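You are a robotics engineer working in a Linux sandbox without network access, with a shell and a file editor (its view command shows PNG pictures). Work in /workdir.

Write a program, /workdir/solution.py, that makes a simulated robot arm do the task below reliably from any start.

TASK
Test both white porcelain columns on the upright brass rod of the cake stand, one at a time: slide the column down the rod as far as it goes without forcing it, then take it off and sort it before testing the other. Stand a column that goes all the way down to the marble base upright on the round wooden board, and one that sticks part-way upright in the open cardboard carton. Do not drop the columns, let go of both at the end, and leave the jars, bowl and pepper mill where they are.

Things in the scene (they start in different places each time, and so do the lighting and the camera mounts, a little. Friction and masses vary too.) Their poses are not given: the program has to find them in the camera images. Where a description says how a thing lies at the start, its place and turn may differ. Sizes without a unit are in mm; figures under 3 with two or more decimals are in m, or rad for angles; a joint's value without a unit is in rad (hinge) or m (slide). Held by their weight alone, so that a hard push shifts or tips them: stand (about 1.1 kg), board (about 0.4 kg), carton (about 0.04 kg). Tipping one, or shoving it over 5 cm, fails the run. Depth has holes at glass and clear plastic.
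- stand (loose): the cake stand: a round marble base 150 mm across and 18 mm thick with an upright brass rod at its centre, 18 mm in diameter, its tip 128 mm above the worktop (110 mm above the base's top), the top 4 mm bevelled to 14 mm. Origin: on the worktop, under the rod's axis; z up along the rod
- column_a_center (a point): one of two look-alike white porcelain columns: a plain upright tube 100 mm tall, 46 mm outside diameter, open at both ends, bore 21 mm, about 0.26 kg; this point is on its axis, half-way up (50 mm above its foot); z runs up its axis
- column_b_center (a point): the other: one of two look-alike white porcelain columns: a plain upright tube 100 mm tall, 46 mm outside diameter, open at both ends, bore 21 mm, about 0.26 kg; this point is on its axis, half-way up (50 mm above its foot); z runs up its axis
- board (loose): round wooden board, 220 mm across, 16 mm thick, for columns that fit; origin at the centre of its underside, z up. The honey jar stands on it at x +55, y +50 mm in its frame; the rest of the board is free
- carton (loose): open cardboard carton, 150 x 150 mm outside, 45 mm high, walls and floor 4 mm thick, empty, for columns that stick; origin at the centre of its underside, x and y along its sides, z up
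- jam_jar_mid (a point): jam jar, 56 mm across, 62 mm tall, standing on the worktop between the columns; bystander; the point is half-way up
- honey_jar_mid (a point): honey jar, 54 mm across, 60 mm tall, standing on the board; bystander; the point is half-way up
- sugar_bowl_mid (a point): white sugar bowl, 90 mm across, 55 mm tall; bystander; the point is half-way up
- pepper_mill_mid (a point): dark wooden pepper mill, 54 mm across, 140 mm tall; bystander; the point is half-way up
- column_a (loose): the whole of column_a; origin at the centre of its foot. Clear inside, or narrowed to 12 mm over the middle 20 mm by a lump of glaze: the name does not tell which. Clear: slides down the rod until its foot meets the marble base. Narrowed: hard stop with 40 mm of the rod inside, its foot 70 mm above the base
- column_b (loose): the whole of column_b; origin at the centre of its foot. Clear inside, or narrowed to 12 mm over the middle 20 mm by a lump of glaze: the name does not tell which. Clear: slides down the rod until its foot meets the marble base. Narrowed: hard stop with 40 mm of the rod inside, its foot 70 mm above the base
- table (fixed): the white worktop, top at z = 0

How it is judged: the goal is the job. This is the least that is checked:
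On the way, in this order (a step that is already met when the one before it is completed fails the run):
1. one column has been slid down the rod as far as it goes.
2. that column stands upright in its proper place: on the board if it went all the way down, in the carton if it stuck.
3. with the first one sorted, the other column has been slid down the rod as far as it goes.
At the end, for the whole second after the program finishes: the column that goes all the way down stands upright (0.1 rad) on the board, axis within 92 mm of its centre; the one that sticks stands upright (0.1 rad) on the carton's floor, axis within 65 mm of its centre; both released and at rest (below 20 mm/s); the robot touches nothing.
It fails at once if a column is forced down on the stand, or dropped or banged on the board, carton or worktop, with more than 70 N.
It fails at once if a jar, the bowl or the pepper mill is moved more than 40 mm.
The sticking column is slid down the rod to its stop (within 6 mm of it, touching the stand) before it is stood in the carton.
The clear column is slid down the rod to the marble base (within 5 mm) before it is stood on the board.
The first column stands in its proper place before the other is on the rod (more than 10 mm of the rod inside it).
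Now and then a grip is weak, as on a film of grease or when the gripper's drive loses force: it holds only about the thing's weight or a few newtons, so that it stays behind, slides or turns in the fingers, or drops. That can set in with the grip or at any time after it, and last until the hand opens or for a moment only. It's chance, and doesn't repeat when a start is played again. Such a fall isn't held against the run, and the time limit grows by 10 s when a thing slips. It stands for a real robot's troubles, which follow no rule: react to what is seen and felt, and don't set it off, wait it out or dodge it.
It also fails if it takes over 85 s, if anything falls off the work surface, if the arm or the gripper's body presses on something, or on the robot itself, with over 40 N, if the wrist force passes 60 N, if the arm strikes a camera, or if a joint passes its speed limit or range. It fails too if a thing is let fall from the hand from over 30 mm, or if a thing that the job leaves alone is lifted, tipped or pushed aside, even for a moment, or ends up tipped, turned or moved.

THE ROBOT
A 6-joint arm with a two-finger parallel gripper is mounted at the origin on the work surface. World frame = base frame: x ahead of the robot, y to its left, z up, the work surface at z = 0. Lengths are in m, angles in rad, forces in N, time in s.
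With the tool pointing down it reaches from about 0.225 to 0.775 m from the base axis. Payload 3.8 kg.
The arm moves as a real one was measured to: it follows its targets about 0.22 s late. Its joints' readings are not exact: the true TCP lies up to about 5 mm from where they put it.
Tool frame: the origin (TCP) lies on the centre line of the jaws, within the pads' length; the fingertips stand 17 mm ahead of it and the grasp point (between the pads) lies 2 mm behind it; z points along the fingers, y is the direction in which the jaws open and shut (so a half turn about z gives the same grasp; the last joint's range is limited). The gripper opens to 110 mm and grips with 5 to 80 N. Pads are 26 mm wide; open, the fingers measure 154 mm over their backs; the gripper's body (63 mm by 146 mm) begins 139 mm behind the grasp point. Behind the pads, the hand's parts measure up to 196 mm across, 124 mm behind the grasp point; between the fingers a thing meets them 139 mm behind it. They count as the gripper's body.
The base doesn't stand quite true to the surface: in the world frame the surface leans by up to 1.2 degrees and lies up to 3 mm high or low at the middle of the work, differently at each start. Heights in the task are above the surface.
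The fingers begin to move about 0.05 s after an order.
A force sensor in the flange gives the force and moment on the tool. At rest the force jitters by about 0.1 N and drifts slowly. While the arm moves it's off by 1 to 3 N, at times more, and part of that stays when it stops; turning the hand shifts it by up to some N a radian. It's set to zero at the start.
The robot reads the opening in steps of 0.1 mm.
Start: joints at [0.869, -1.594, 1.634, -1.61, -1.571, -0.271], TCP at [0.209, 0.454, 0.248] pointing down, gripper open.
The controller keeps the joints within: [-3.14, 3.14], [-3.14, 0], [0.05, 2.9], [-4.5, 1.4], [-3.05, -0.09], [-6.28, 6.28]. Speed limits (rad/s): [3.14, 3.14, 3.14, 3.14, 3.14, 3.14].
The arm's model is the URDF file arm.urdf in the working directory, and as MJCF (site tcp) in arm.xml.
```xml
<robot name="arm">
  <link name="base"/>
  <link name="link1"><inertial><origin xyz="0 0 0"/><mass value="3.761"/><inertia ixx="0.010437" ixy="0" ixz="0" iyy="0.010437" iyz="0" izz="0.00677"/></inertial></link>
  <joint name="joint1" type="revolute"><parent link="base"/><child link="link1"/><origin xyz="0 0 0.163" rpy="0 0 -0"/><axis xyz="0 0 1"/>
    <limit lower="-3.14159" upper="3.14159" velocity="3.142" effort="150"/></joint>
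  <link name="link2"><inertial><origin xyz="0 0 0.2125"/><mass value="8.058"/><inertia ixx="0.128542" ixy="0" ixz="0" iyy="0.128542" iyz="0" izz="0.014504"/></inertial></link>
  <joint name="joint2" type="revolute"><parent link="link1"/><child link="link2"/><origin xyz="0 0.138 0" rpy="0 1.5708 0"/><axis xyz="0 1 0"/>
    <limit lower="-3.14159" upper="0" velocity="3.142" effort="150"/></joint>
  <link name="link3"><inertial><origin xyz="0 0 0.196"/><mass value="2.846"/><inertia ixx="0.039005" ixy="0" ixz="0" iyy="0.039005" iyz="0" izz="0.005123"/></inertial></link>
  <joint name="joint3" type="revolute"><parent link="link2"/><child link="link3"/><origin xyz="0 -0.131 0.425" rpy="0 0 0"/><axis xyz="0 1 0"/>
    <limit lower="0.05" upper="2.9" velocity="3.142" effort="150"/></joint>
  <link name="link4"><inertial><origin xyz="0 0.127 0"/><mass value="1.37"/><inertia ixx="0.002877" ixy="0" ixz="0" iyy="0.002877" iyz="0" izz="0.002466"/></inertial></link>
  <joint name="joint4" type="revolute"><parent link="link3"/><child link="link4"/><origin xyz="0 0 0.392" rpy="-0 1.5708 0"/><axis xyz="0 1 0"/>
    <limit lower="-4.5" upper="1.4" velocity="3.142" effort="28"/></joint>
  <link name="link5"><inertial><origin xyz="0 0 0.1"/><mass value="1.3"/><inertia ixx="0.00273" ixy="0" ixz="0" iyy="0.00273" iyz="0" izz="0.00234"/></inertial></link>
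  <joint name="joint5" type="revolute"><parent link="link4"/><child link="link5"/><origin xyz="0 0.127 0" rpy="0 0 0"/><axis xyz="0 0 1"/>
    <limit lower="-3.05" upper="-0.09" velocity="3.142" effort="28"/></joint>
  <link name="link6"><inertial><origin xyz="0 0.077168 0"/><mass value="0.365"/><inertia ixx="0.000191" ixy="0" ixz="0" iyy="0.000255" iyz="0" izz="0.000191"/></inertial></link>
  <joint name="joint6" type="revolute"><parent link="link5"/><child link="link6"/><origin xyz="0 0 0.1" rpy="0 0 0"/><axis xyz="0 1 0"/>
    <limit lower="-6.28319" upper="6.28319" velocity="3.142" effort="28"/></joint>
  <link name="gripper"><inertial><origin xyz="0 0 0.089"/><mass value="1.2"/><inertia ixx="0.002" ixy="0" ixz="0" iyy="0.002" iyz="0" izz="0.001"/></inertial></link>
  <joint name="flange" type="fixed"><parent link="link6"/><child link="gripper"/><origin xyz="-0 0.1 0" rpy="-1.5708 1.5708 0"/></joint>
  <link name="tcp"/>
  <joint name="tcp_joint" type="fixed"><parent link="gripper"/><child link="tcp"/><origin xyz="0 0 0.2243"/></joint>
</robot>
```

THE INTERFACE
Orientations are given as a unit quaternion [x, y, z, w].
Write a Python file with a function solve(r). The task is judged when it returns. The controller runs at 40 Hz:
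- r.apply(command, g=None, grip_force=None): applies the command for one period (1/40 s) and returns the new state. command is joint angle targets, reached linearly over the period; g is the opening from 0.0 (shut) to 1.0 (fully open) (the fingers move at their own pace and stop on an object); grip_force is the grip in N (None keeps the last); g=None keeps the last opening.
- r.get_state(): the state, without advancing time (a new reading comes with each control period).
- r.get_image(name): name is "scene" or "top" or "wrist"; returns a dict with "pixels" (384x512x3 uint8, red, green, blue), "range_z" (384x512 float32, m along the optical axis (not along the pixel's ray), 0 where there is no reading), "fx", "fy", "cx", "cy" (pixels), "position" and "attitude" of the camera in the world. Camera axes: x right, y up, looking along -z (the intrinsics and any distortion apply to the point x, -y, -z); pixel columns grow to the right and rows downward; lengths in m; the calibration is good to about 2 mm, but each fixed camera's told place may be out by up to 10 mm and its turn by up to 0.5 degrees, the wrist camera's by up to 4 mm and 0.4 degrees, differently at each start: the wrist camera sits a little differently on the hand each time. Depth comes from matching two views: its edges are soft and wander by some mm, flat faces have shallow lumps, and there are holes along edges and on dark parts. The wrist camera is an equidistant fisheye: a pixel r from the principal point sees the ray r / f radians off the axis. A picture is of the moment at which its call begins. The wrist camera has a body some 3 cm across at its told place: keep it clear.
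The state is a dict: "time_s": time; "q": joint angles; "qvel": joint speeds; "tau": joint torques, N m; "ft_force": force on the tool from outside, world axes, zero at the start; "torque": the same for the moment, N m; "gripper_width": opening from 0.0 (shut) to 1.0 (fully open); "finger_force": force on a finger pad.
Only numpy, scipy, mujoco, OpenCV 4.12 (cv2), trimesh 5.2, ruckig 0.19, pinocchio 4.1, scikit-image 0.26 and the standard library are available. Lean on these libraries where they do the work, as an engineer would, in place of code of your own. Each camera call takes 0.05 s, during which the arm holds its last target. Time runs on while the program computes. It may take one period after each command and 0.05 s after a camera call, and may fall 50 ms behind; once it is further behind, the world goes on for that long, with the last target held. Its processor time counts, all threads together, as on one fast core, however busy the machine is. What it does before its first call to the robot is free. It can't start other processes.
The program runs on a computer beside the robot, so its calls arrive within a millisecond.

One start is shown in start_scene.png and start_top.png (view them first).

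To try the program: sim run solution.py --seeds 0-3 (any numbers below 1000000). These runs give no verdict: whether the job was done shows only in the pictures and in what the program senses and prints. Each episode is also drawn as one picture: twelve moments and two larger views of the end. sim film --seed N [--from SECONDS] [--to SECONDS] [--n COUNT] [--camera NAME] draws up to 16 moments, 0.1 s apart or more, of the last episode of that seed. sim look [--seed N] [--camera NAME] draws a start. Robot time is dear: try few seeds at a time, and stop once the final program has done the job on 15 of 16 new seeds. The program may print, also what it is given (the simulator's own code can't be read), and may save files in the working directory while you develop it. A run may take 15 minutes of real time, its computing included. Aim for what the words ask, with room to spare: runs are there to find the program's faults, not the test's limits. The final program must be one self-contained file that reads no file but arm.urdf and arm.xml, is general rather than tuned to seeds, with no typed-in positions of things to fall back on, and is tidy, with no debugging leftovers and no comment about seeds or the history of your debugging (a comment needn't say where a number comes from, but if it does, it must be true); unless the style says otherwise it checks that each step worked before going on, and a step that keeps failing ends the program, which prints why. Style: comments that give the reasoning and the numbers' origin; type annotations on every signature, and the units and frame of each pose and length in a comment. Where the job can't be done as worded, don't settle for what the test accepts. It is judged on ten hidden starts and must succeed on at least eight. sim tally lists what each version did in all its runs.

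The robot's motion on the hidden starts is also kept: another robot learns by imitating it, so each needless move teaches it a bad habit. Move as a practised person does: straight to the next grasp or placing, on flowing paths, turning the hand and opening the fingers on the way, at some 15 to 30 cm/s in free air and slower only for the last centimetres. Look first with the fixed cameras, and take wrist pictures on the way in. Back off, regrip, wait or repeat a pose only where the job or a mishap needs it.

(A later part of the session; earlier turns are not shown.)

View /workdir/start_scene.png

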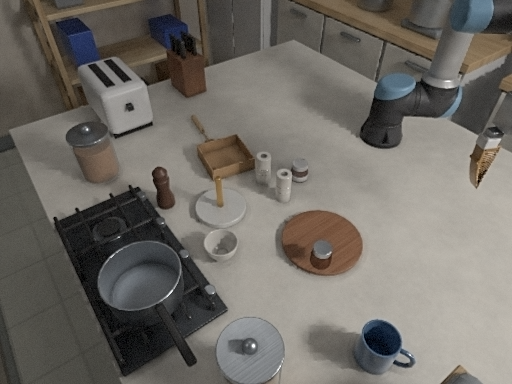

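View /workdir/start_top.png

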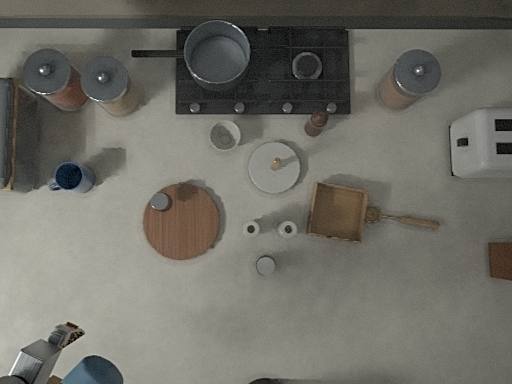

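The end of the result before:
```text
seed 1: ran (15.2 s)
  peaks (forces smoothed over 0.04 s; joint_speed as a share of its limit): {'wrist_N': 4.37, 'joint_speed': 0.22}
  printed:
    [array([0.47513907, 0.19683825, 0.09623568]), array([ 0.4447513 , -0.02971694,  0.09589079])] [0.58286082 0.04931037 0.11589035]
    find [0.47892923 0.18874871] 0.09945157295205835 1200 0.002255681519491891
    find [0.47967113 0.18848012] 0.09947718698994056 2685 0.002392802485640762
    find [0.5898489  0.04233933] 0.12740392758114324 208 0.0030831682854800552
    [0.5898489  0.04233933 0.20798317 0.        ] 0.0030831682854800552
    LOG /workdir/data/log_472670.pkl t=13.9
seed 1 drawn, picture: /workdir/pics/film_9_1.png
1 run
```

```bash
cd /workdir; cat > dev/a1.py <<'E'
import pickle,sys;sys.path.insert(0,'dev')
from base import *
np.set_printoptions(precision=2,suppress=True,linewidth=200)
K=Kin();S,I=pickle.load(open('data/log_472670.pkl','rb'))
for i,(c,g,f,s) in enumerate(S):
    if i%6==0 or 34<i<62 or 10.8<s['time_s']<11.8:print('%.3f'%s['time_s'],K.fk(c)[0]*1e3,K.fk(s['q'])[0]*1e3,s['ft_force'],s['torque'],'%.1f %.1f'%(s['gripper_width']*110,s['finger_force']))
W=[im['pixels'][...,::-1] for n,s,im in I if n=='wrist'][1:13]
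for n,s,im in I:
    if n=='wrist':p,R=K.fk(s['q']);print(s['time_s'],R.T@(im['position']-p)*1e3)
cv2.imwrite('dev/w.png',np.vstack([np.hstack(W[i:i+4]) for i in(0,4,8)]))
E
python3 dev/a1.py
```

View /workdir/dev/w.png

```text
0.175 [208.79 454.32 248.11] [208.79 454.33 248.11] [ 0.03 -0.03 -0.12] [-0. -0.  0.] 110.0 0.0
0.325 [210.36 452.82 247.66] [208.82 454.25 248.1 ] [0.27 0.79 0.24] [ 0.01 -0.02 -0.  ] 86.5 0.0
0.475 [217.7  445.78 245.55] [210.31 452.9  247.68] [-0.02  1.2   0.3 ] [ 0.05  0.01 -0.  ] 82.6 0.0
0.625 [233.23 430.92 241.09] [216.16 447.32 245.98] [-0.05  1.23  0.3 ] [ 0.09  0.04 -0.  ] 82.5 0.0
0.775 [257.26 407.92 234.19] [229.17 435.16 242.36] [-0.59  1.55 -0.89] [ 0.1   0.05 -0.01] 82.5 0.0
0.925 [288.51 378.   225.22] [250.3  415.44 236.4 ] [-1.44  1.26 -0.58] [ 0.09  0.04 -0.01] 82.5 0.0
1.050 [318.35 349.44 216.65] [273.7  393.64 229.77] [-1.44  0.2   0.64] [ 0.06  0.02 -0.  ] 82.5 0.0
1.075 [324.56 343.49 214.86] [278.9  388.78 228.3 ] [-1.45  1.45  0.46] [ 0.06  0.03 -0.01] 82.5 0.0
1.100 [330.82 337.49 213.06] [284.26 383.77 226.78] [-1.46  0.45 -0.32] [ 0.06  0.01 -0.  ] 82.5 0.0
1.125 [337.12 331.47 211.26] [289.77 378.61 225.21] [-0.61  0.68 -0.16] [ 0.05  0.01 -0.  ] 82.5 0.0
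1.150 [343.43 325.43 209.44] [295.4  373.35 223.61] [-1.67  0.07 -1.43] [ 0.05  0.   -0.01] 82.5 0.0
1.225 [349.74 319.39 207.63] [312.66 357.09 218.67] [-0.2 -0.7 -0. ] [-0.17 -0.25 -0.02] 82.5 0.0
1.250 [356.03 313.37 205.82] [317.84 352.03 217.13] [ 0.74 -1.12  0.07] [-0.19 -0.26 -0.01] 82.5 0.0
1.275 [362.29 307.37 204.03] [322.62 347.37 215.71] [-0.04  0.44  0.28] [-0.06 -0.1  -0.01] 82.5 0.0
1.300 [368.5  301.42 202.24] [327.27 342.82 214.36] [-1.38  0.28  1.43] [ 0.01  0.   -0.01] 82.5 0.0
1.325 [374.66 295.53 200.47] [332.01 338.27 213.03] [-0.73  0.36  0.51] [ 0.04  0.02 -0.  ] 82.5 0.0
1.350 [380.73 289.72 198.73] [336.88 333.59 211.64] [-1.54  0.3   0.33] [ 0.06  0.04 -0.01] 82.5 0.0
1.375 [386.71 283.99 197.01] [341.92 328.78 210.2 ] [-0.8   0.81  0.57] [ 0.05  0.04 -0.01] 82.5 0.0
1.400 [392.59 278.37 195.32] [347.15 323.83 208.71] [-0.68  0.18 -0.22] [0.05 0.02 0.  ] 82.5 0.0
1.425 [398.34 272.86 193.67] [352.52 318.75 207.14] [ 0.12  1.14 -0.46] [ 0.05  0.01 -0.02] 82.5 0.0
1.450 [403.96 267.48 192.06] [358.01 313.55 205.59] [-0.18  0.92 -0.36] [ 0.03  0.   -0.01] 82.5 0.0
1.475 [409.43 262.24 190.49] [363.63 308.3  204.07] [-0.35  0.87  0.76] [ 0.02 -0.02 -0.01] 82.5 0.0
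1.500 [414.74 257.16 188.96] [369.23 302.95 202.43] [-1.16 -0.01 -0.44] [ 0.01 -0.03 -0.01] 82.5 0.0
1.525 [419.88 252.24 187.48] [374.84 297.59 200.81] [-0.7   0.17  0.23] [-0.01 -0.04 -0.  ] 82.5 0.0
1.550 [424.83 247.5  186.06] [380.48 292.22 199.18] [-1.1   0.59  0.02] [-0.01 -0.06 -0.02] 82.5 0.0
1.575 [429.6  242.94 184.69] [386.05 286.88 197.57] [-1.26  0.59 -0.87] [-0.02 -0.07 -0.01] 82.5 0.0
1.600 [434.15 238.58 183.38] [391.57 281.59 195.97] [-1.51  0.64 -0.84] [-0.03 -0.07  0.  ] 82.5 0.0
1.625 [438.5  234.42 182.14] [397.04 276.34 194.43] [-1.49  0.04 -0.39] [-0.04 -0.07 -0.  ] 82.5 0.0
1.650 [442.63 230.47 180.95] [402.4  271.19 192.9 ] [-1.54  0.47 -0.46] [-0.05 -0.09 -0.01] 82.5 0.0
1.675 [446.53 226.73 179.83] [407.61 266.15 191.37] [-1.71  0.07  0.1 ] [-0.05 -0.1  -0.  ] 82.5 0.0
1.700 [450.19 223.22 178.78] [412.7  261.21 189.89] [-1.68 -1.09 -0.45] [-0.06 -0.1  -0.01] 82.5 0.0
1.775 [453.62 219.94 177.79] [426.88 247.36 185.78] [-0.99 -0.79 -0.46] [-0.18 -0.25 -0.01] 82.5 0.0
1.800 [456.82 216.88 176.88] [430.88 243.34 184.58] [-1.02 -0.69  0.11] [-0.19 -0.25 -0.01] 82.5 0.0
1.925 [469.14 205.07 173.33] [447.08 227.18 179.82] [-0.73 -0.16  0.52] [-0.05 -0.06 -0.01] 82.5 0.0
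2.075 [476.49 198.04 171.22] [462.66 211.83 175.29] [-0.97 -0.88 -0.52] [-0.07 -0.12 -0.  ] 82.5 0.0
2.225 [478.06 196.54 170.77] [472.31 202.24 172.47] [-0.37 -0.01  0.17] [-0.07 -0.11 -0.01] 82.5 0.0
2.375 [478.06 196.54 170.77] [476.39 198.18 171.23] [-1.64 -0.02 -0.12] [-0.04 -0.07 -0.01] 82.5 0.0
2.525 [478.06 196.54 170.77] [477.63 196.96 170.9 ] [-2.15  0.09 -0.23] [-0.01 -0.04 -0.02] 82.5 0.0
2.675 [478.06 196.54 170.77] [477.96 196.63 170.8 ] [-2.05  0.03 -0.37] [-0.01 -0.04 -0.02] 82.5 0.0
2.875 [478.09 196.47 169.93] [478.04 196.56 170.76] [-2.29  0.28 -0.38] [-0.   -0.03 -0.01] 82.5 0.0
3.025 [478.28 195.72 160.65] [478.16 196.46 169.71] [-1.83 -0.25  0.9 ] [ 0.   -0.02 -0.01] 82.5 0.0
3.175 [478.72 194.02 139.72] [478.45 195.9  162.53] [-1.5  -0.66  1.23] [-0.   -0.02  0.  ] 82.5 0.0
3.325 [479.29 191.84 112.76] [478.99 194.55 145.67] [-2.03  0.01  0.64] [ 0.   -0.02 -0.  ] 82.5 0.0
3.475 [479.8  189.91  88.91] [479.6  192.67 122.02] [-1.    0.04  0.45] [-0.01 -0.03 -0.01] 82.5 0.0
3.625 [480.08 188.83  75.56] [479.96 190.75  98.64] [-1.3  -0.85 -1.34] [-0.01 -0.04  0.  ] 82.5 0.0
3.775 [480.13 188.62  72.96] [480.   189.41  82.54] [-1.73  0.08 -0.96] [-0.01 -0.04 -0.01] 82.5 0.0
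3.925 [480.13 188.62  72.96] [480.08 188.84  75.7 ] [-1.6  -0.54  0.29] [-0.02 -0.02  0.  ] 82.5 0.0
4.075 [480.13 188.62  72.96] [480.1  188.69  73.67] [-1.95 -0.   -0.18] [-0.   -0.04 -0.01] 82.5 0.0
4.225 [480.13 188.62  72.96] [480.11 188.63  73.14] [-1.78 -0.27 -0.28] [-0.01 -0.03 -0.01] 82.5 0.0
4.425 [480.13 188.62  72.96] [480.13 188.63  72.99] [-2.01 -0.37 -0.07] [-0.01 -0.03 -0.01] 65.6 0.0
4.575 [480.13 188.62  72.96] [480.21 188.66  73.05] [-1.69 -0.25  0.83] [ 0.06 -0.03 -0.01] 43.7 30.0
4.725 [480.13 188.62  72.96] [480.19 188.65  73.05] [-1.75 -0.26  0.27] [ 0.06 -0.09 -0.01] 44.1 10.6
4.875 [480.13 188.62  72.96] [480.18 188.66  73.01] [-1.73 -0.08  0.39] [ 0.07 -0.08 -0.  ] 44.4 8.3
5.025 [480.13 188.62  72.96] [480.19 188.66  73.03] [-1.82 -0.18  0.35] [ 0.07 -0.08 -0.01] 44.4 8.3
5.175 [480.13 188.62  72.96] [480.2  188.66  73.03] [-1.8  -0.15  0.36] [ 0.08 -0.08 -0.01] 44.4 8.3
5.375 [480.15 188.62  73.77] [480.19 188.66  73.04] [-1.77 -0.23  0.12] [ 0.09 -0.1  -0.  ] 44.4 8.3
5.525 [480.31 188.6   83.19] [480.04 188.6   73.96] [-1.44 -0.59 -1.18] [-0.05 -0.09 -0.  ] 44.4 8.3
5.675 [480.72 188.56 106.03] [480.12 188.57  81.28] [-1.53  0.02 -1.82] [-0.04 -0.07 -0.01] 44.4 8.3
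5.825 [481.3 188.5 139. ] [480.55 188.56  99.39] [-1.97 -0.46 -3.53] [-0.01 -0.04 -0.01] 42.5 30.0
6.025 [481.92 188.44 174.22] [481.95 188.6  136.8 ] [-0.99 -0.89 -1.91] [ 0.   -0.09  0.01] 42.5 30.0
6.175 [482.43 188.39 202.91] [482.26 188.52 163.75] [-2.08 -0.54 -2.42] [-0.01 -0.04 -0.  ] 42.5 30.0
6.325 [482.71 188.36 219.02] [482.86 188.49 191.11] [-2.11 -0.43 -2.29] [-0.   -0.04 -0.01] 42.5 30.0
6.475 [482.78 188.35 222.92] [483.   188.43 210.43] [-0.59 -0.82 -2.32] [-0.   -0.05  0.01] 42.5 30.0
6.625 [482.78 188.35 222.94] [482.87 188.37 219.18] [-1.28 -0.38 -1.65] [-0.01 -0.03 -0.  ] 42.5 30.0
6.775 [482.78 188.35 222.94] [482.73 188.36 221.81] [-1.75 -0.48 -2.08] [-0.01 -0.04 -0.  ] 42.5 30.0
6.925 [482.78 188.35 222.94] [482.69 188.35 222.48] [-1.38 -0.09 -2.41] [ 0.   -0.05 -0.01] 42.5 30.0
7.125 [482.9  187.98 222.92] [482.68 188.34 222.7 ] [-1.23 -0.3  -2.08] [ 0.   -0.04  0.  ] 42.5 30.0
7.275 [484.33 183.4  222.72] [482.83 187.83 222.73] [-1.51 -0.49 -2.38] [ 0.04 -0.02 -0.  ] 42.5 30.0
7.425 [488.12 171.36 222.2 ] [483.98 184.21 222.57] [-2.67 -0.03 -2.22] [ 0.09 -0.   -0.01] 42.5 30.0
7.575 [494.25 151.88 221.36] [487.07 174.53 222.16] [-2.61  0.12 -1.78] [ 0.1   0.01 -0.  ] 42.5 30.0
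7.725 [501.97 127.33 220.3 ] [492.43 157.99 221.47] [-2.15 -0.31 -1.61] [ 0.09 -0.01  0.  ] 42.5 30.0
7.875 [510.11 101.41 219.18] [499.53 135.91 220.49] [-3.02  0.22 -2.35] [ 0.04 -0.02  0.  ] 42.5 30.0
8.025 [517.41  78.19 218.17] [507.35 111.3  219.41] [-4.24  0.56 -1.81] [-0.03 -0.03  0.01] 42.5 30.0
8.225 [522.81  61.01 217.43] [515.85  83.81 218.22] [-4.6   0.37 -2.35] [-0.02 -0.04  0.  ] 42.5 30.0
8.375 [525.77  51.6  217.02] [520.79  67.81 217.54] [-4.69 -0.3  -1.  ] [-0.08 -0.05  0.01] 42.5 30.0
8.525 [526.6   48.97 216.91] [524.23  56.54 217.01] [-5.    0.01 -2.56] [-0.1  -0.06  0.01] 42.5 30.0
8.675 [526.61  48.92 216.91] [525.82  51.21 216.76] [-5.31 -0.42 -2.25] [-0.06 -0.03  0.03] 42.5 30.0
8.825 [526.61  48.92 216.91] [526.33  49.54 216.71] [-5.44  0.13 -1.86] [-0.02 -0.02  0.02] 42.5 30.0
8.975 [526.61  48.92 216.91] [526.46  49.1  216.72] [-5.74  0.49 -2.03] [-0.01 -0.01  0.02] 42.5 30.0
9.175 [527.09  48.87 216.87] [526.5   48.97 216.71] [-5.25  0.13 -1.89] [-0.01 -0.02  0.02] 42.5 30.0
9.325 [535.93  47.95 216.15] [527.35  48.91 216.69] [-6.16  0.72 -1.69] [0.01 0.08 0.01] 42.5 30.0
9.475 [556.16  45.85 214.54] [534.22  48.17 216.23] [-6.05 -0.15 -2.09] [0.01 0.13 0.03] 42.5 30.0
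9.625 [578.43  43.53 212.75] [550.15  46.48 215.14] [-5.62 -0.5  -1.25] [0.   0.05 0.03] 42.5 30.0
9.775 [591.53  42.17 211.7 ] [569.92  44.37 213.55] [-6.03 -0.45 -1.64] [-0.02 -0.1   0.04] 42.5 30.0
9.925 [593.52  41.96 211.54] [584.67  42.84 212.13] [-4.93 -0.17 -2.23] [-0.02 -0.17  0.03] 42.5 30.0
10.075 [593.52  41.96 211.54] [590.91  42.2  211.49] [-4.5  -0.26 -1.83] [-0.01 -0.08  0.03] 42.5 30.0
10.225 [593.52  41.96 211.54] [592.75  42.05 211.36] [-4.75 -0.32 -2.17] [-0.   -0.04  0.02] 42.5 30.0
10.375 [593.52  41.96 211.54] [593.24  42.   211.34] [-4.89 -0.17 -1.99] [-0.01 -0.02  0.03] 42.5 30.0
10.625 [593.49  41.96 209.74] [593.4   41.99 211.12] [-4.64 -0.28 -2.07] [-0.01 -0.03  0.03] 42.5 30.0
10.775 [593.46  41.97 207.94] [593.4   41.98 209.98] [-5.03 -0.3  -1.76] [-0.   -0.01  0.03] 42.5 30.0
10.825 [593.44  41.97 207.34] [593.38  41.97 209.45] [-4.81  0.15 -1.73] [-0.01 -0.03  0.02] 42.5 30.0
10.850 [593.44  41.97 207.04] [593.38  41.98 209.2 ] [-4.92  0.31 -0.55] [-0.01  0.02  0.03] 42.5 30.0
10.875 [593.43  41.97 206.74] [593.41  41.97 208.98] [-4.7   0.22  1.38] [0.   0.07 0.02] 42.5 30.0
10.900 [593.43  41.97 206.44] [593.47  41.96 208.83] [-4.71  0.19  3.09] [0.02 0.13 0.02] 42.5 30.0
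10.925 [593.45  41.97 207.44] [593.52  41.98 208.65] [-5.08  0.13  4.09] [0.04 0.18 0.02] 42.6 30.0
10.950 [593.46  41.97 208.44] [593.58  41.94 208.49] [-5.    0.2   4.51] [-0.06  0.12  0.01] 42.6 30.0
10.975 [593.46  41.97 208.44] [593.6   41.95 208.35] [-4.87  0.06  5.27] [-0.07  0.13  0.02] 42.6 30.0
11.000 [593.46  41.97 208.44] [593.63  41.92 208.27] [-4.98 -0.13  4.76] [-0.07  0.12  0.02] 42.6 30.0
11.025 [593.46  41.97 208.44] [593.62  41.92 208.25] [-4.72  0.21  4.37] [-0.08  0.11  0.01] 42.6 30.0
11.050 [593.46  41.97 208.44] [593.61  41.92 208.27] [-4.89  0.21  3.92] [-0.09  0.1   0.01] 42.6 30.0
11.075 [593.46  41.97 208.44] [593.62  41.92 208.32] [-4.8   0.04  3.55] [-0.08  0.08  0.02] 42.6 30.0
11.100 [593.46  41.97 208.44] [593.59  41.91 208.35] [-4.85  0.08  3.2 ] [-0.09  0.07  0.02] 42.6 30.0
11.125 [593.46  41.97 208.44] [593.6   41.91 208.39] [-4.67  0.11  2.77] [-0.08  0.06  0.01] 42.6 30.0
11.150 [593.46  41.97 208.44] [593.58  41.93 208.44] [-4.78  0.01  2.4 ] [-0.08  0.05  0.02] 42.5 30.0
11.175 [593.46  41.97 208.44] [593.57  41.91 208.46] [-4.74 -0.03  2.56] [-0.08  0.05  0.02] 42.5 30.0
11.200 [593.46  41.97 208.44] [593.57  41.92 208.49] [-4.7  -0.07  2.39] [-0.08  0.04  0.03] 42.5 30.0
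11.225 [593.46  41.97 208.44] [593.56  41.92 208.52] [-4.88 -0.25  2.19] [-0.07  0.04  0.02] 42.5 30.0
11.250 [593.46  41.97 208.44] [593.56  41.91 208.54] [-4.83 -0.11  2.17] [-0.07  0.03  0.03] 42.5 30.0
11.275 [593.46  41.97 208.44] [593.55  41.93 208.54] [-4.95 -0.09  1.99] [-0.07  0.03  0.02] 42.5 30.0
11.300 [593.46  41.97 208.44] [593.55  41.94 208.57] [-4.86 -0.17  1.82] [-0.07  0.03  0.03] 42.5 30.0
11.325 [593.46  41.97 208.44] [593.55  41.93 208.58] [-4.61 -0.3   1.94] [-0.07  0.03  0.02] 42.5 30.0
11.350 [593.46  41.97 208.44] [593.56  41.93 208.59] [-4.62 -0.21  1.7 ] [-0.07  0.02  0.03] 42.5 30.0
11.375 [593.46  41.97 208.44] [593.54  41.92 208.58] [-4.45 -0.14  1.91] [-0.07  0.03  0.03] 42.5 30.0
11.400 [593.46  41.97 208.44] [593.55  41.93 208.59] [-4.7  -0.17  2.  ] [-0.08  0.03  0.02] 42.5 30.0
11.425 [593.46  41.97 208.44] [593.55  41.93 208.6 ] [-4.56 -0.07  1.8 ] [-0.07  0.03  0.02] 42.5 30.0
11.450 [593.46  41.97 208.44] [593.54  41.94 208.59] [-4.66 -0.22  1.81] [-0.07  0.02  0.02] 42.5 30.0
11.475 [593.46  41.97 208.44] [593.55  41.93 208.6 ] [-4.81 -0.37  1.83] [-0.07  0.02  0.02] 42.5 30.0
11.500 [593.46  41.97 208.44] [593.54  41.94 208.62] [-4.71 -0.2   1.77] [-0.07  0.03  0.02] 42.5 30.0
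11.525 [593.46  41.97 208.44] [593.55  41.91 208.61] [-4.8  -0.15  1.68] [-0.08  0.03  0.02] 42.5 30.0
11.550 [593.46  41.97 208.44] [593.54  41.92 208.61] [-4.56 -0.13  1.84] [-0.07  0.02  0.03] 42.5 30.0
11.575 [593.46  41.97 208.44] [593.55  41.92 208.62] [-4.61 -0.32  1.76] [-0.07  0.02  0.02] 42.5 30.0
11.600 [593.46  41.97 208.44] [593.54  41.93 208.61] [-4.69 -0.12  1.87] [-0.07  0.02  0.02] 42.5 30.0
11.625 [593.46  41.97 208.44] [593.54  41.93 208.62] [-4.73 -0.25  1.64] [-0.07  0.03  0.03] 42.5 30.0
11.650 [593.46  41.97 208.44] [593.55  41.91 208.64] [-4.63 -0.21  1.71] [-0.07  0.03  0.03] 42.5 30.0
11.675 [593.46  41.97 208.44] [593.53  41.94 208.62] [-4.55 -0.36  1.82] [-0.06  0.03  0.03] 42.5 30.0
11.700 [593.46  41.97 208.44] [593.52  41.94 208.6 ] [-4.76 -0.39  1.83] [-0.07  0.02  0.02] 42.5 30.0
11.725 [593.46  41.97 208.44] [593.54  41.93 208.6 ] [-4.73 -0.28  1.83] [-0.07  0.02  0.02] 42.5 30.0
11.875 [593.46  41.97 208.48] [593.52  41.92 208.6 ] [-4.64 -0.26  1.68] [-0.07  0.02  0.03] 42.5 30.0
12.025 [593.47  41.97 208.91] [593.54  41.94 208.67] [-4.59 -0.41  1.41] [-0.07  0.01  0.02] 42.5 30.0
12.175 [593.49  41.96 210.04] [593.48  41.93 208.89] [-4.75 -0.39 -0.17] [-0.06 -0.03  0.02] 42.5 30.0
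12.325 [593.52  41.96 211.87] [593.37  41.97 209.56] [-4.7  -0.34 -2.  ] [-0.01 -0.01  0.03] 42.5 30.0
12.475 [593.56  41.96 214.17] [593.4   41.97 211.08] [-5.19 -0.06 -1.58] [-0.   -0.01  0.03] 42.5 30.0
12.625 [593.61  41.95 216.61] [593.44  41.97 213.15] [-5.17  0.49 -1.77] [-0.   -0.02  0.02] 42.5 30.0
12.775 [593.65  41.95 218.79] [593.49  41.97 215.46] [-5.67  0.13 -1.95] [-0.01 -0.02  0.02] 42.5 30.0
12.925 [593.68  41.94 220.4 ] [593.54  41.94 217.69] [-4.79 -0.06 -2.27] [-0.01 -0.04  0.02] 42.5 30.0
13.075 [593.69  41.94 221.29] [593.57  41.94 219.44] [-5.11  0.16 -2.06] [-0.01 -0.03  0.03] 42.5 30.0
13.225 [593.7   41.94 221.54] [593.59  41.97 220.6 ] [-5.27 -0.22 -2.17] [-0.   -0.02  0.03] 42.5 30.0
13.375 [593.7   41.94 221.54] [593.61  41.95 221.12] [-4.94  0.11 -1.97] [-0.01 -0.03  0.03] 42.5 30.0
13.525 [593.7   41.94 221.54] [593.59  41.95 221.25] [-4.85  0.11 -1.98] [-0.   -0.02  0.02] 42.5 30.0
13.675 [593.7   41.94 221.54] [593.6   41.96 221.32] [-4.98 -0.03 -1.87] [-0.01 -0.02  0.02] 42.5 30.0
0.1 [ -81.49   -6.83 -204.53]
1.15 [ -81.49   -6.82 -204.54]
1.7 [ -81.49   -6.81 -204.54]
2.725 [ -81.49   -6.81 -204.55]
4.25 [ -81.49   -6.81 -204.53]
5.225 [ -81.49   -6.81 -204.53]
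5.9 [ -81.49   -6.81 -204.53]
6.975 [ -81.49   -6.81 -204.53]
8.025 [ -81.48   -6.8  -204.55]
9.05 [ -81.49   -6.82 -204.52]
10.375 [ -81.49   -6.82 -204.52]
11.725 [ -81.49   -6.82 -204.55]
13.75 [ -81.49   -6.83 -204.5 ]
```

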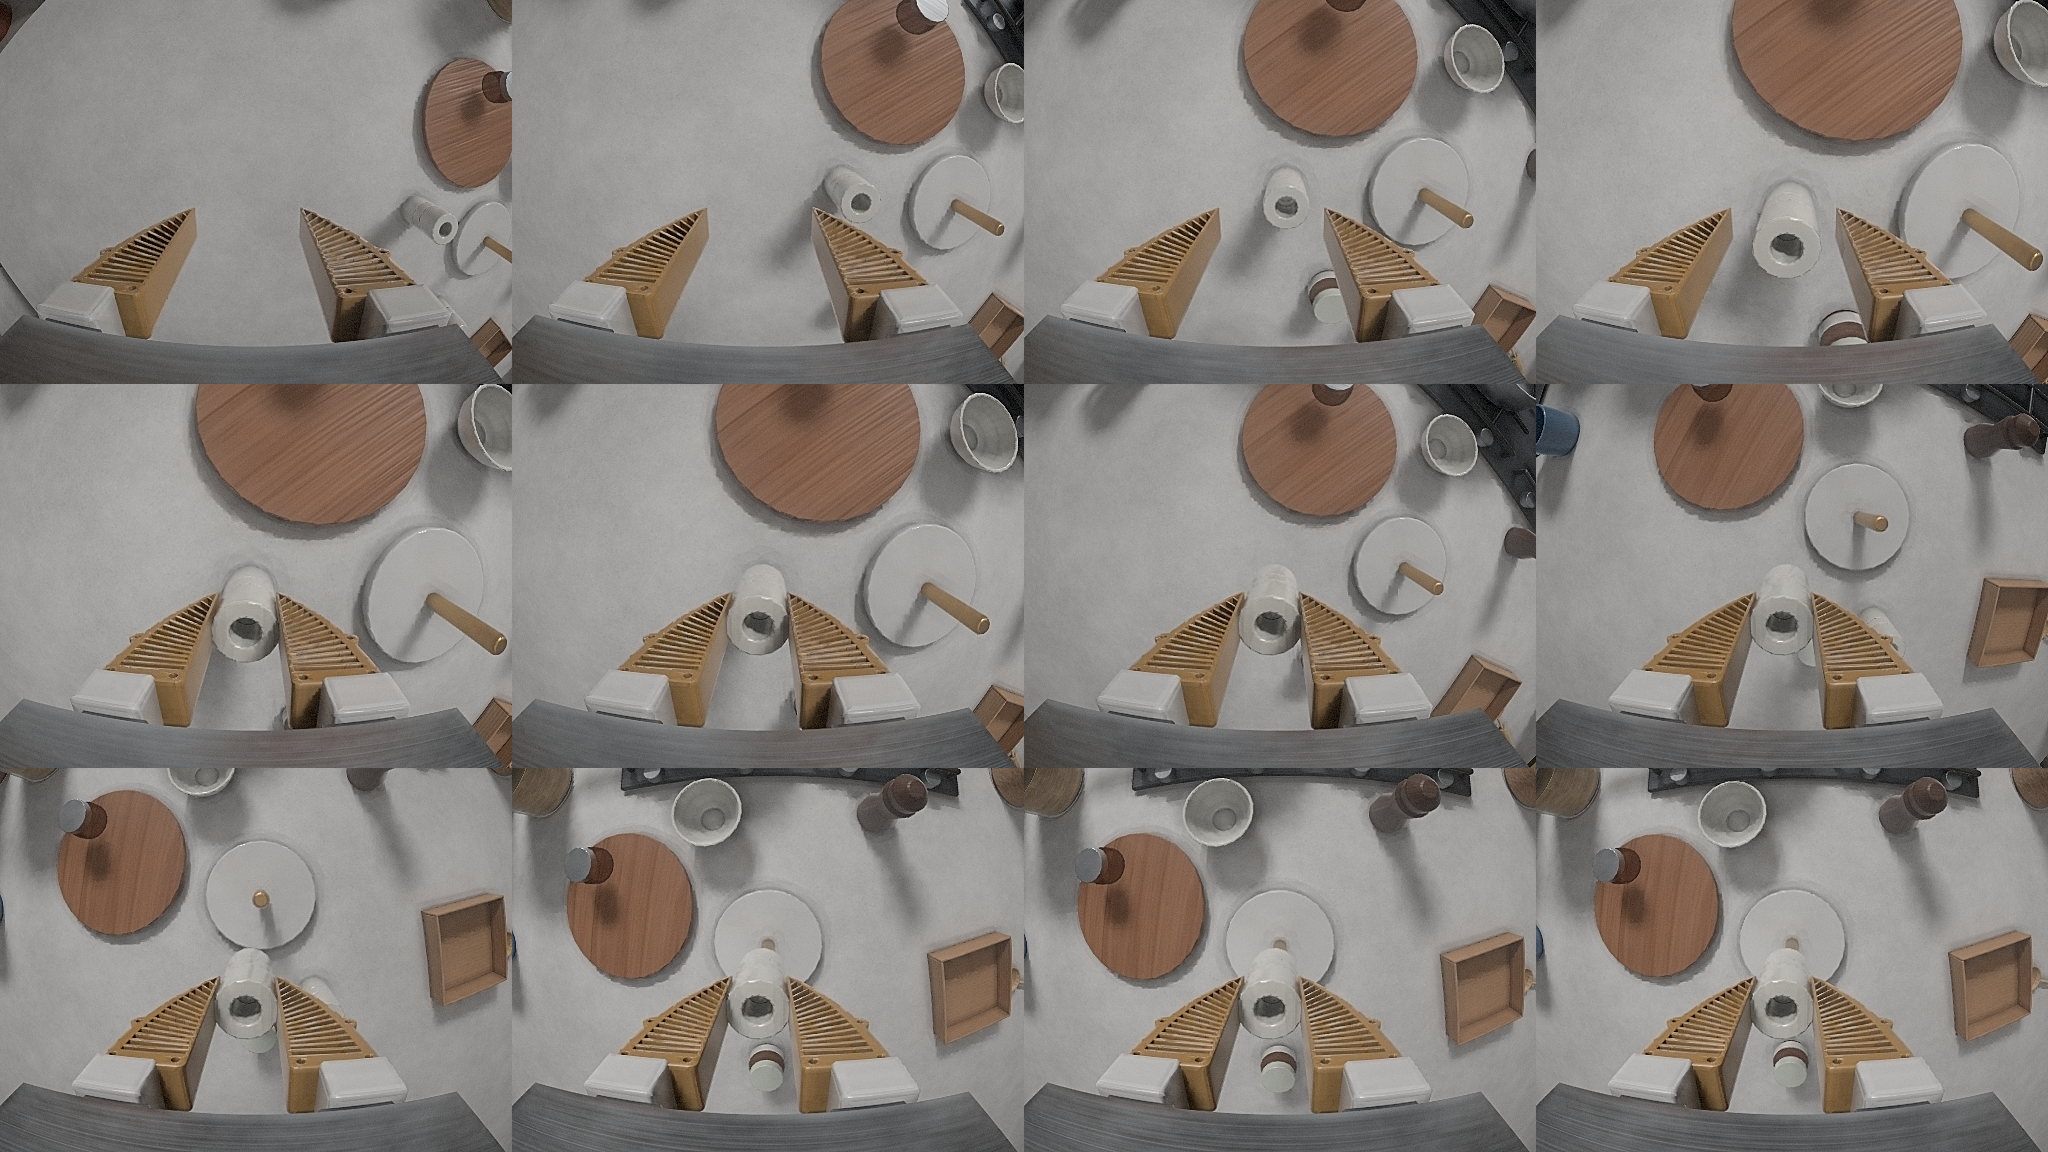

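```bash
cd /workdir; cat > dev/a2.py <<'E'
import pickle,sys,time;sys.path.insert(0,'dev')
from base import *
from scipy.optimize import least_squares
np.set_printoptions(precision=2,suppress=True,linewidth=200)
K=Kin();S,I=pickle.load(open('data/log_472670.pkl','rb'))
W=[(s,im) for n,s,im in I if n=='wrist']
def sdf(Q,c,a):
    d=Q-c;h=d@a;r=np.linalg.norm(d-h[:,None]*a,axis=1)
    u=abs(r-.01675)-.00625;v=abs(h)-.05
    return np.where((u>0)&(v>0),np.hypot(u,v),np.maximum(u,v))
tiles=[]
for k,(s,im) in enumerate(W):
    if k<2:continue
    p,R=K.fk(s['q']);P=cloud(im,1);c=plane(P);o=im['position'];Rl=Rotation.from_rotvec([c[1],-c[0],0]).as_matrix()
    if k==2:R0=Rl
    L=(P-o)@Rl+o@R0;dz=plane(L)[2];L[...,2]-=dz;L[im['range_z']==0]=9
    xy=np.array([.59,.042])
    for _ in range(3):
        Q=L[(np.linalg.norm(L[...,:2]-xy,axis=-1)<.02)&(abs(L[...,2]-.128)<.005)];xy=Q[:,:2].mean(0) if len(Q) else xy
    Q2=L[(np.linalg.norm(L[...,:2]-xy,axis=-1)<.014)&(abs(L[...,2]-.075)<.045)]
    xs=least_squares(lambda x:(np.linalg.norm(Q2[:,:2]-x,axis=1)-.009)*1e3,xy,loss='cauchy',f_scale=.5).x if len(Q2) else xy
    # base rim by depth mask
    D=L-(o@R0-[0,0,dz]);oo=o@R0-[0,0,dz];G=oo+D*((.018-oo[2])/D[...,2:])
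    m=(abs(L[...,2]-.018)<.009)&(np.linalg.norm(G[...,:2]-xy,axis=-1)<.085);low=L[...,2]<.009
    e=(m&cv2.dilate(low.astype('u1'),np.ones((3,3))).astype(bool))|(low&cv2.dilate(m.astype('u1'),np.ones((3,3))).astype(bool));E=G[e][:,:2]
    cb=least_squares(lambda x:(np.linalg.norm(E-x[:2],axis=1)-x[2])*1e3,[*xy,.075],loss='cauchy').x
    T=(P-p)@R;px=im['pixels'].astype(int);white=(px.max(-1)-px.min(-1))<.2*px.max(-1)
    c0=np.array([0,0,.022]) if k>=4 else R.T@(np.array([.48,.1886,.052])-p)
    m=(abs(sdf(T.reshape(-1,3),c0,np.array([0,0,1.])))<.012).reshape(384,512)&white&(im['range_z']>0)
    Q=T[m]
    def ax(x):a=np.array([x[3],x[4],1]);return a/np.linalg.norm(a)
    t=time.time();f=least_squares(lambda x:sdf(Q,x[:3],ax(x))*1e3,[*c0,0,0],loss='cauchy',f_scale=.5,x_scale=[.001]*3+[.02]*2);x=f.x
    print(k,'dz%.1f'%(dz*1e3),'n',np.degrees(R.T@Rl[:,2])[:2],'rod',xy*1e3,len(Q2),xs*1e3,cb*1e3,'| col',len(Q),x[:3]*1e3,np.degrees(x[3:]),'foot',(x[:3]+.05*ax(x))*1e3,'%.2f'%np.median(abs(f.fun)),'%.3f'%(time.time()-t),(R@x[:3]+p)*1e3 if k<6 else '')
    if k in(4,7,9,10):
        a=ax(x);u=np.cross(a,[0,1,0]);u/=np.linalg.norm(u);v=np.cross(a,u);th=np.linspace(0,6.28,50)[:,None]
        ims=[cv2.resize(im['pixels'][160:300,200:300,::-1],None,fx=5,fy=5,interpolation=cv2.INTER_CUBIC),cv2.resize(cv2.applyColorMap(np.clip(sdf(T.reshape(-1,3),x[:3],a).reshape(384,512)/.003*128+128,0,255).astype('u1'),cv2.COLORMAP_TURBO)[160:300,200:300],None,fx=5,fy=5,interpolation=0)]
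        for h,r in((-.05,.023),(-.05,.0105),(.05,.023)):
            C=((x[:3]+h*a+r*(np.cos(th)*u+np.sin(th)*v))@R.T+p-o)@Rotation.from_quat(im['attitude']).as_matrix()*[1,-1,-1]
            rr=np.hypot(C[:,0],C[:,1]);uv=C[:,:2]/rr[:,None]*np.arctan2(rr,C[:,2])[:,None]*im['fx']+[im['cx'],im['cy']]
            for q in (uv-[200,160]+.5)*5:
                for j in ims:cv2.circle(j,tuple(q.astype(int).tolist()),1,(0,0,255),-1)
        tiles.append(np.vstack(ims))
cv2.imwrite('dev/w.png',np.hstack(tiles))
E
python3 dev/a2.py
```

View /workdir/dev/w.png

```text
2 dz14.0 n [-0.37  0.1 ] rod [587.87  42.44] 547 [589.49  38.78] [587.93  42.67  75.27] | col 2941 [   8.05 -101.61  135.7 ] [-0.01 -0.15] foot [   8.05 -101.74  185.7 ] 0.65 0.013 [478.2  185.44  52.88]
3 dz14.3 n [-0.35  0.12] rod [587.71  42.23] 622 [588.87  38.42] [588.27  40.95  74.73] | col 3202 [  5.8   -9.66 117.68] [-0.17 -0.15] foot [  5.65  -9.8  167.68] 0.64 0.014 [477.69 185.69  53.07]
4 dz14.6 n [-0.3   0.17] rod [588.49  42.21] 1280 [588.96  38.63] [587.32  42.03  75.08] | col 6696 [ 3.11 -0.97 19.97] [-0.07 -0.02] foot [ 3.06 -0.99 69.97] 0.46 0.021 [478.02 185.93  53.16]
5 dz14.3 n [-0.36  0.12] rod [588.57  42.25] 1293 [589.3   38.67] [588.66  41.97  74.65] | col 6627 [ 3.18  2.68 19.91] [0.08 0.11] foot [ 3.25  2.78 69.91] 0.48 0.024 [475.69 188.7   53.19]
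6 dz14.2 n [-0.29  0.15] rod [588.53  41.92] 927 [588.94  38.64] [588.43  41.34  74.81] | col 4566 [ 3.17  2.52 29.56] [0.2  0.03] foot [ 3.35  2.54 79.56] 0.33 0.028 
7 dz14.3 n [-0.31  0.12] rod [588.    41.13] 416 [588.33  38.17] [587.94  40.45  74.82] | col 4428 [ 3.23  2.55 29.58] [0.28 0.08] foot [ 3.48  2.62 79.58] 0.32 0.026 
8 dz14.2 n [-0.24  0.18] rod [587.86  40.97] 273 [587.99  39.16] [588.04  39.69  74.24] | col 4616 [ 3.19  2.65 15.86] [0.13 0.36] foot [ 3.31  2.96 65.86] 0.99 0.065 
9 dz14.1 n [-0.15  0.18] rod [588.22  39.85] 49 [587.39  38.98] [588.    39.45  74.06] | col 4588 [ 3.09  2.64 29.61] [ 0.18 -0.1 ] foot [ 3.24  2.55 79.61] 0.34 0.024 
10 dz14.6 n [-0.15  0.18] rod [602.03  34.59] 102 [605.14  35.79] [588.9   38.53  74.04] | col 4586 [ 3.08  2.48 19.54] [ 0.11 -0.3 ] foot [ 3.18  2.22 69.54] 1.03 0.036 
11 dz14.5 n [-0.21  0.16] rod [605.4   39.42] 89 [605.17  39.04] [589.01  38.46  73.96] | col 4593 [ 3.2   2.64 19.56] [0.17 0.21] foot [ 3.35  2.82 69.56] 0.98 0.031 
12 dz14.6 n [-0.14  0.18] rod [602.4   49.48] 77 [604.17  45.44] [588.13  38.29  74.27] | col 4615 [ 3.25  2.71 19.33] [0.1  0.37] foot [ 3.33  3.04 69.33] 1.06 0.027
```

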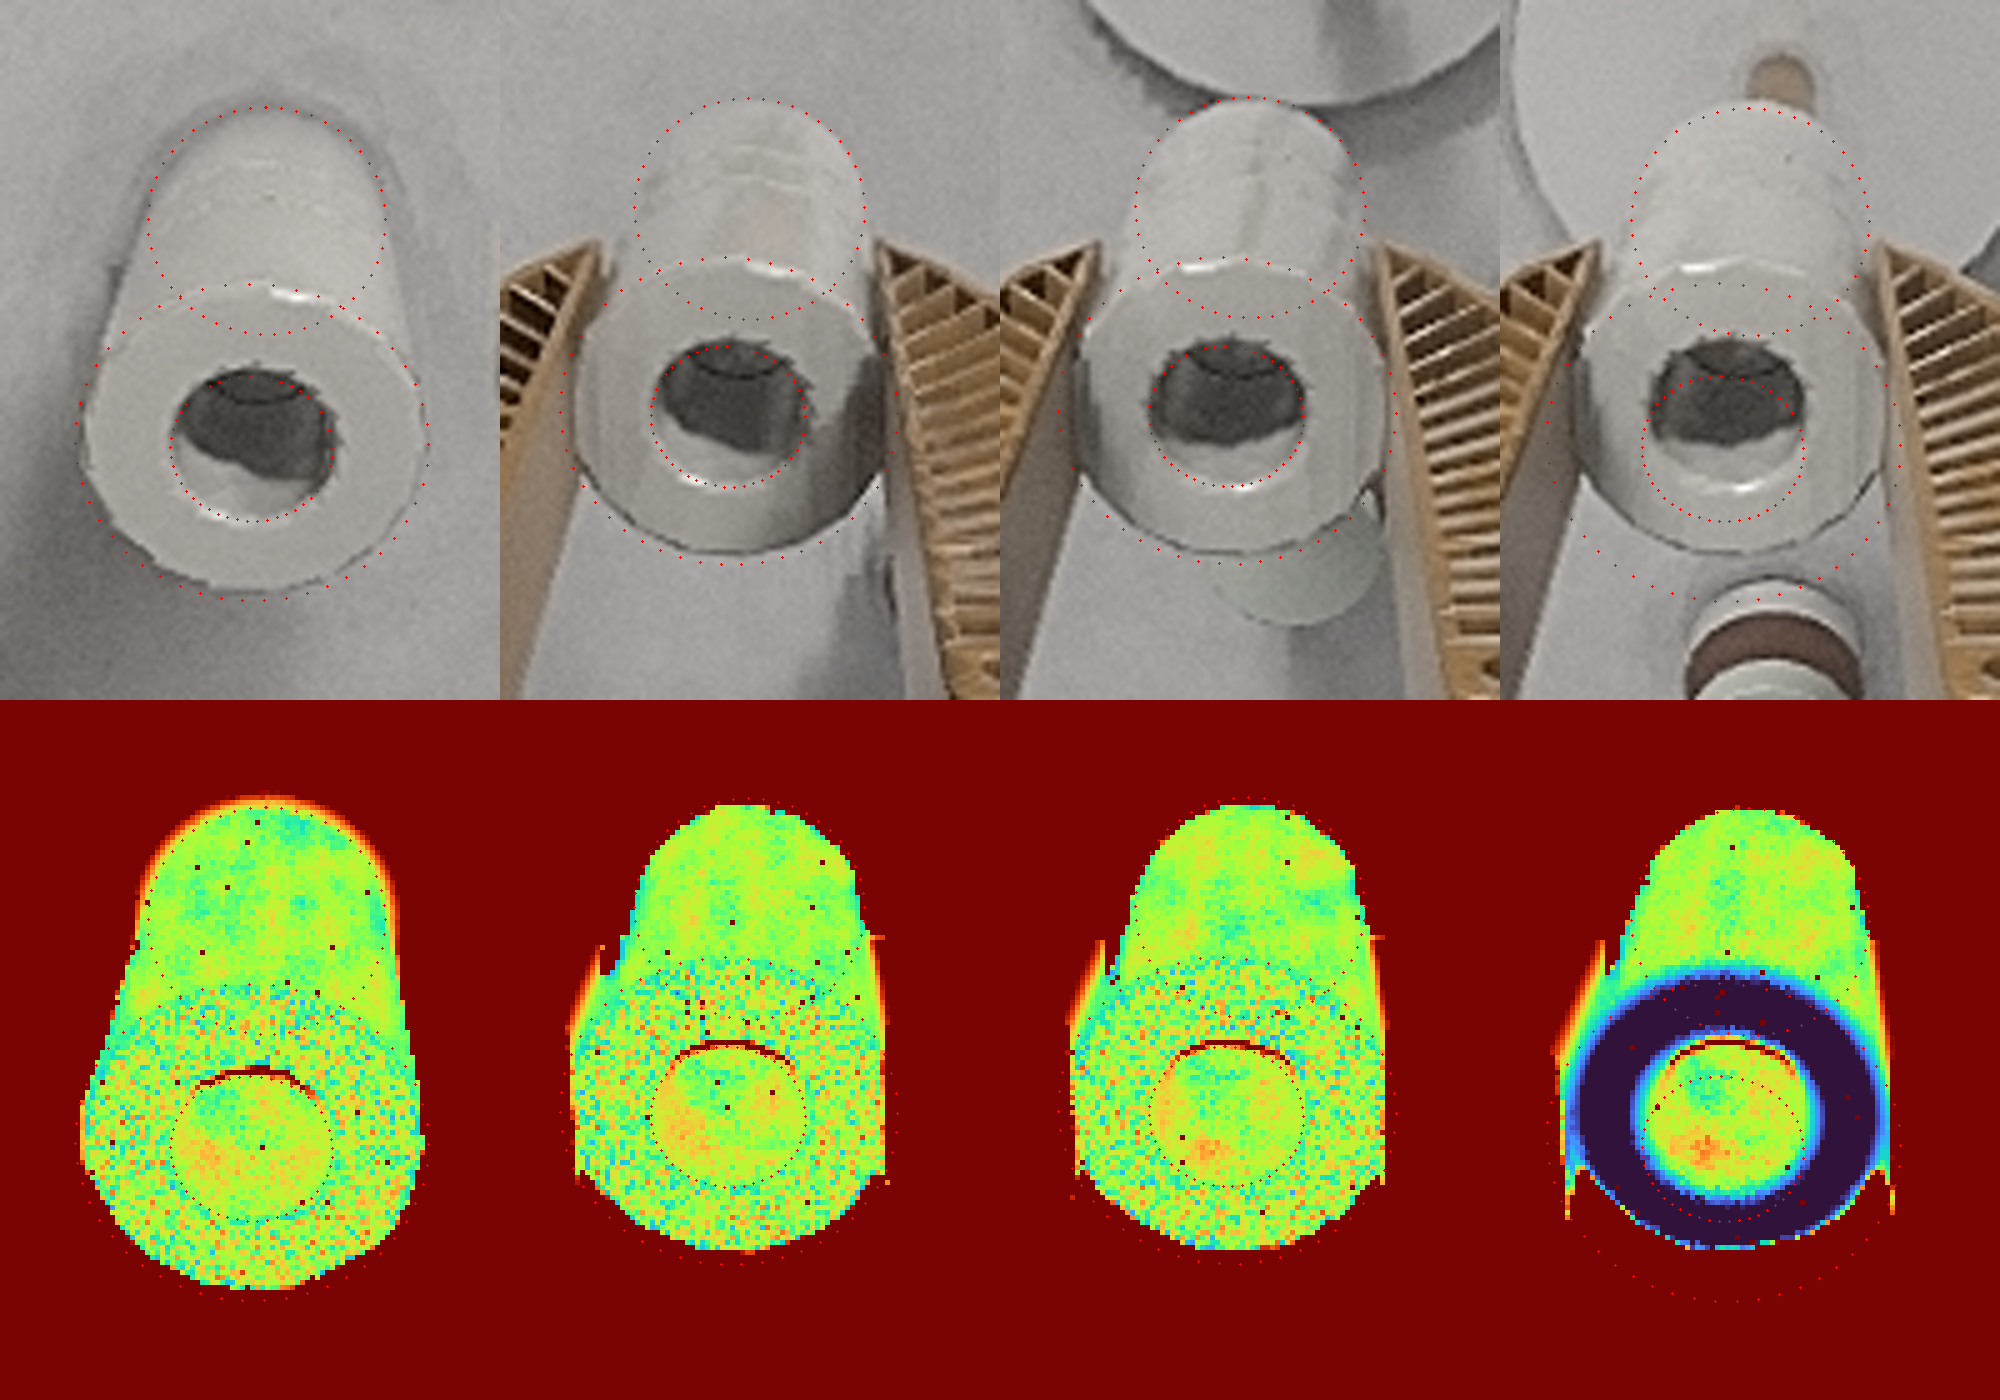

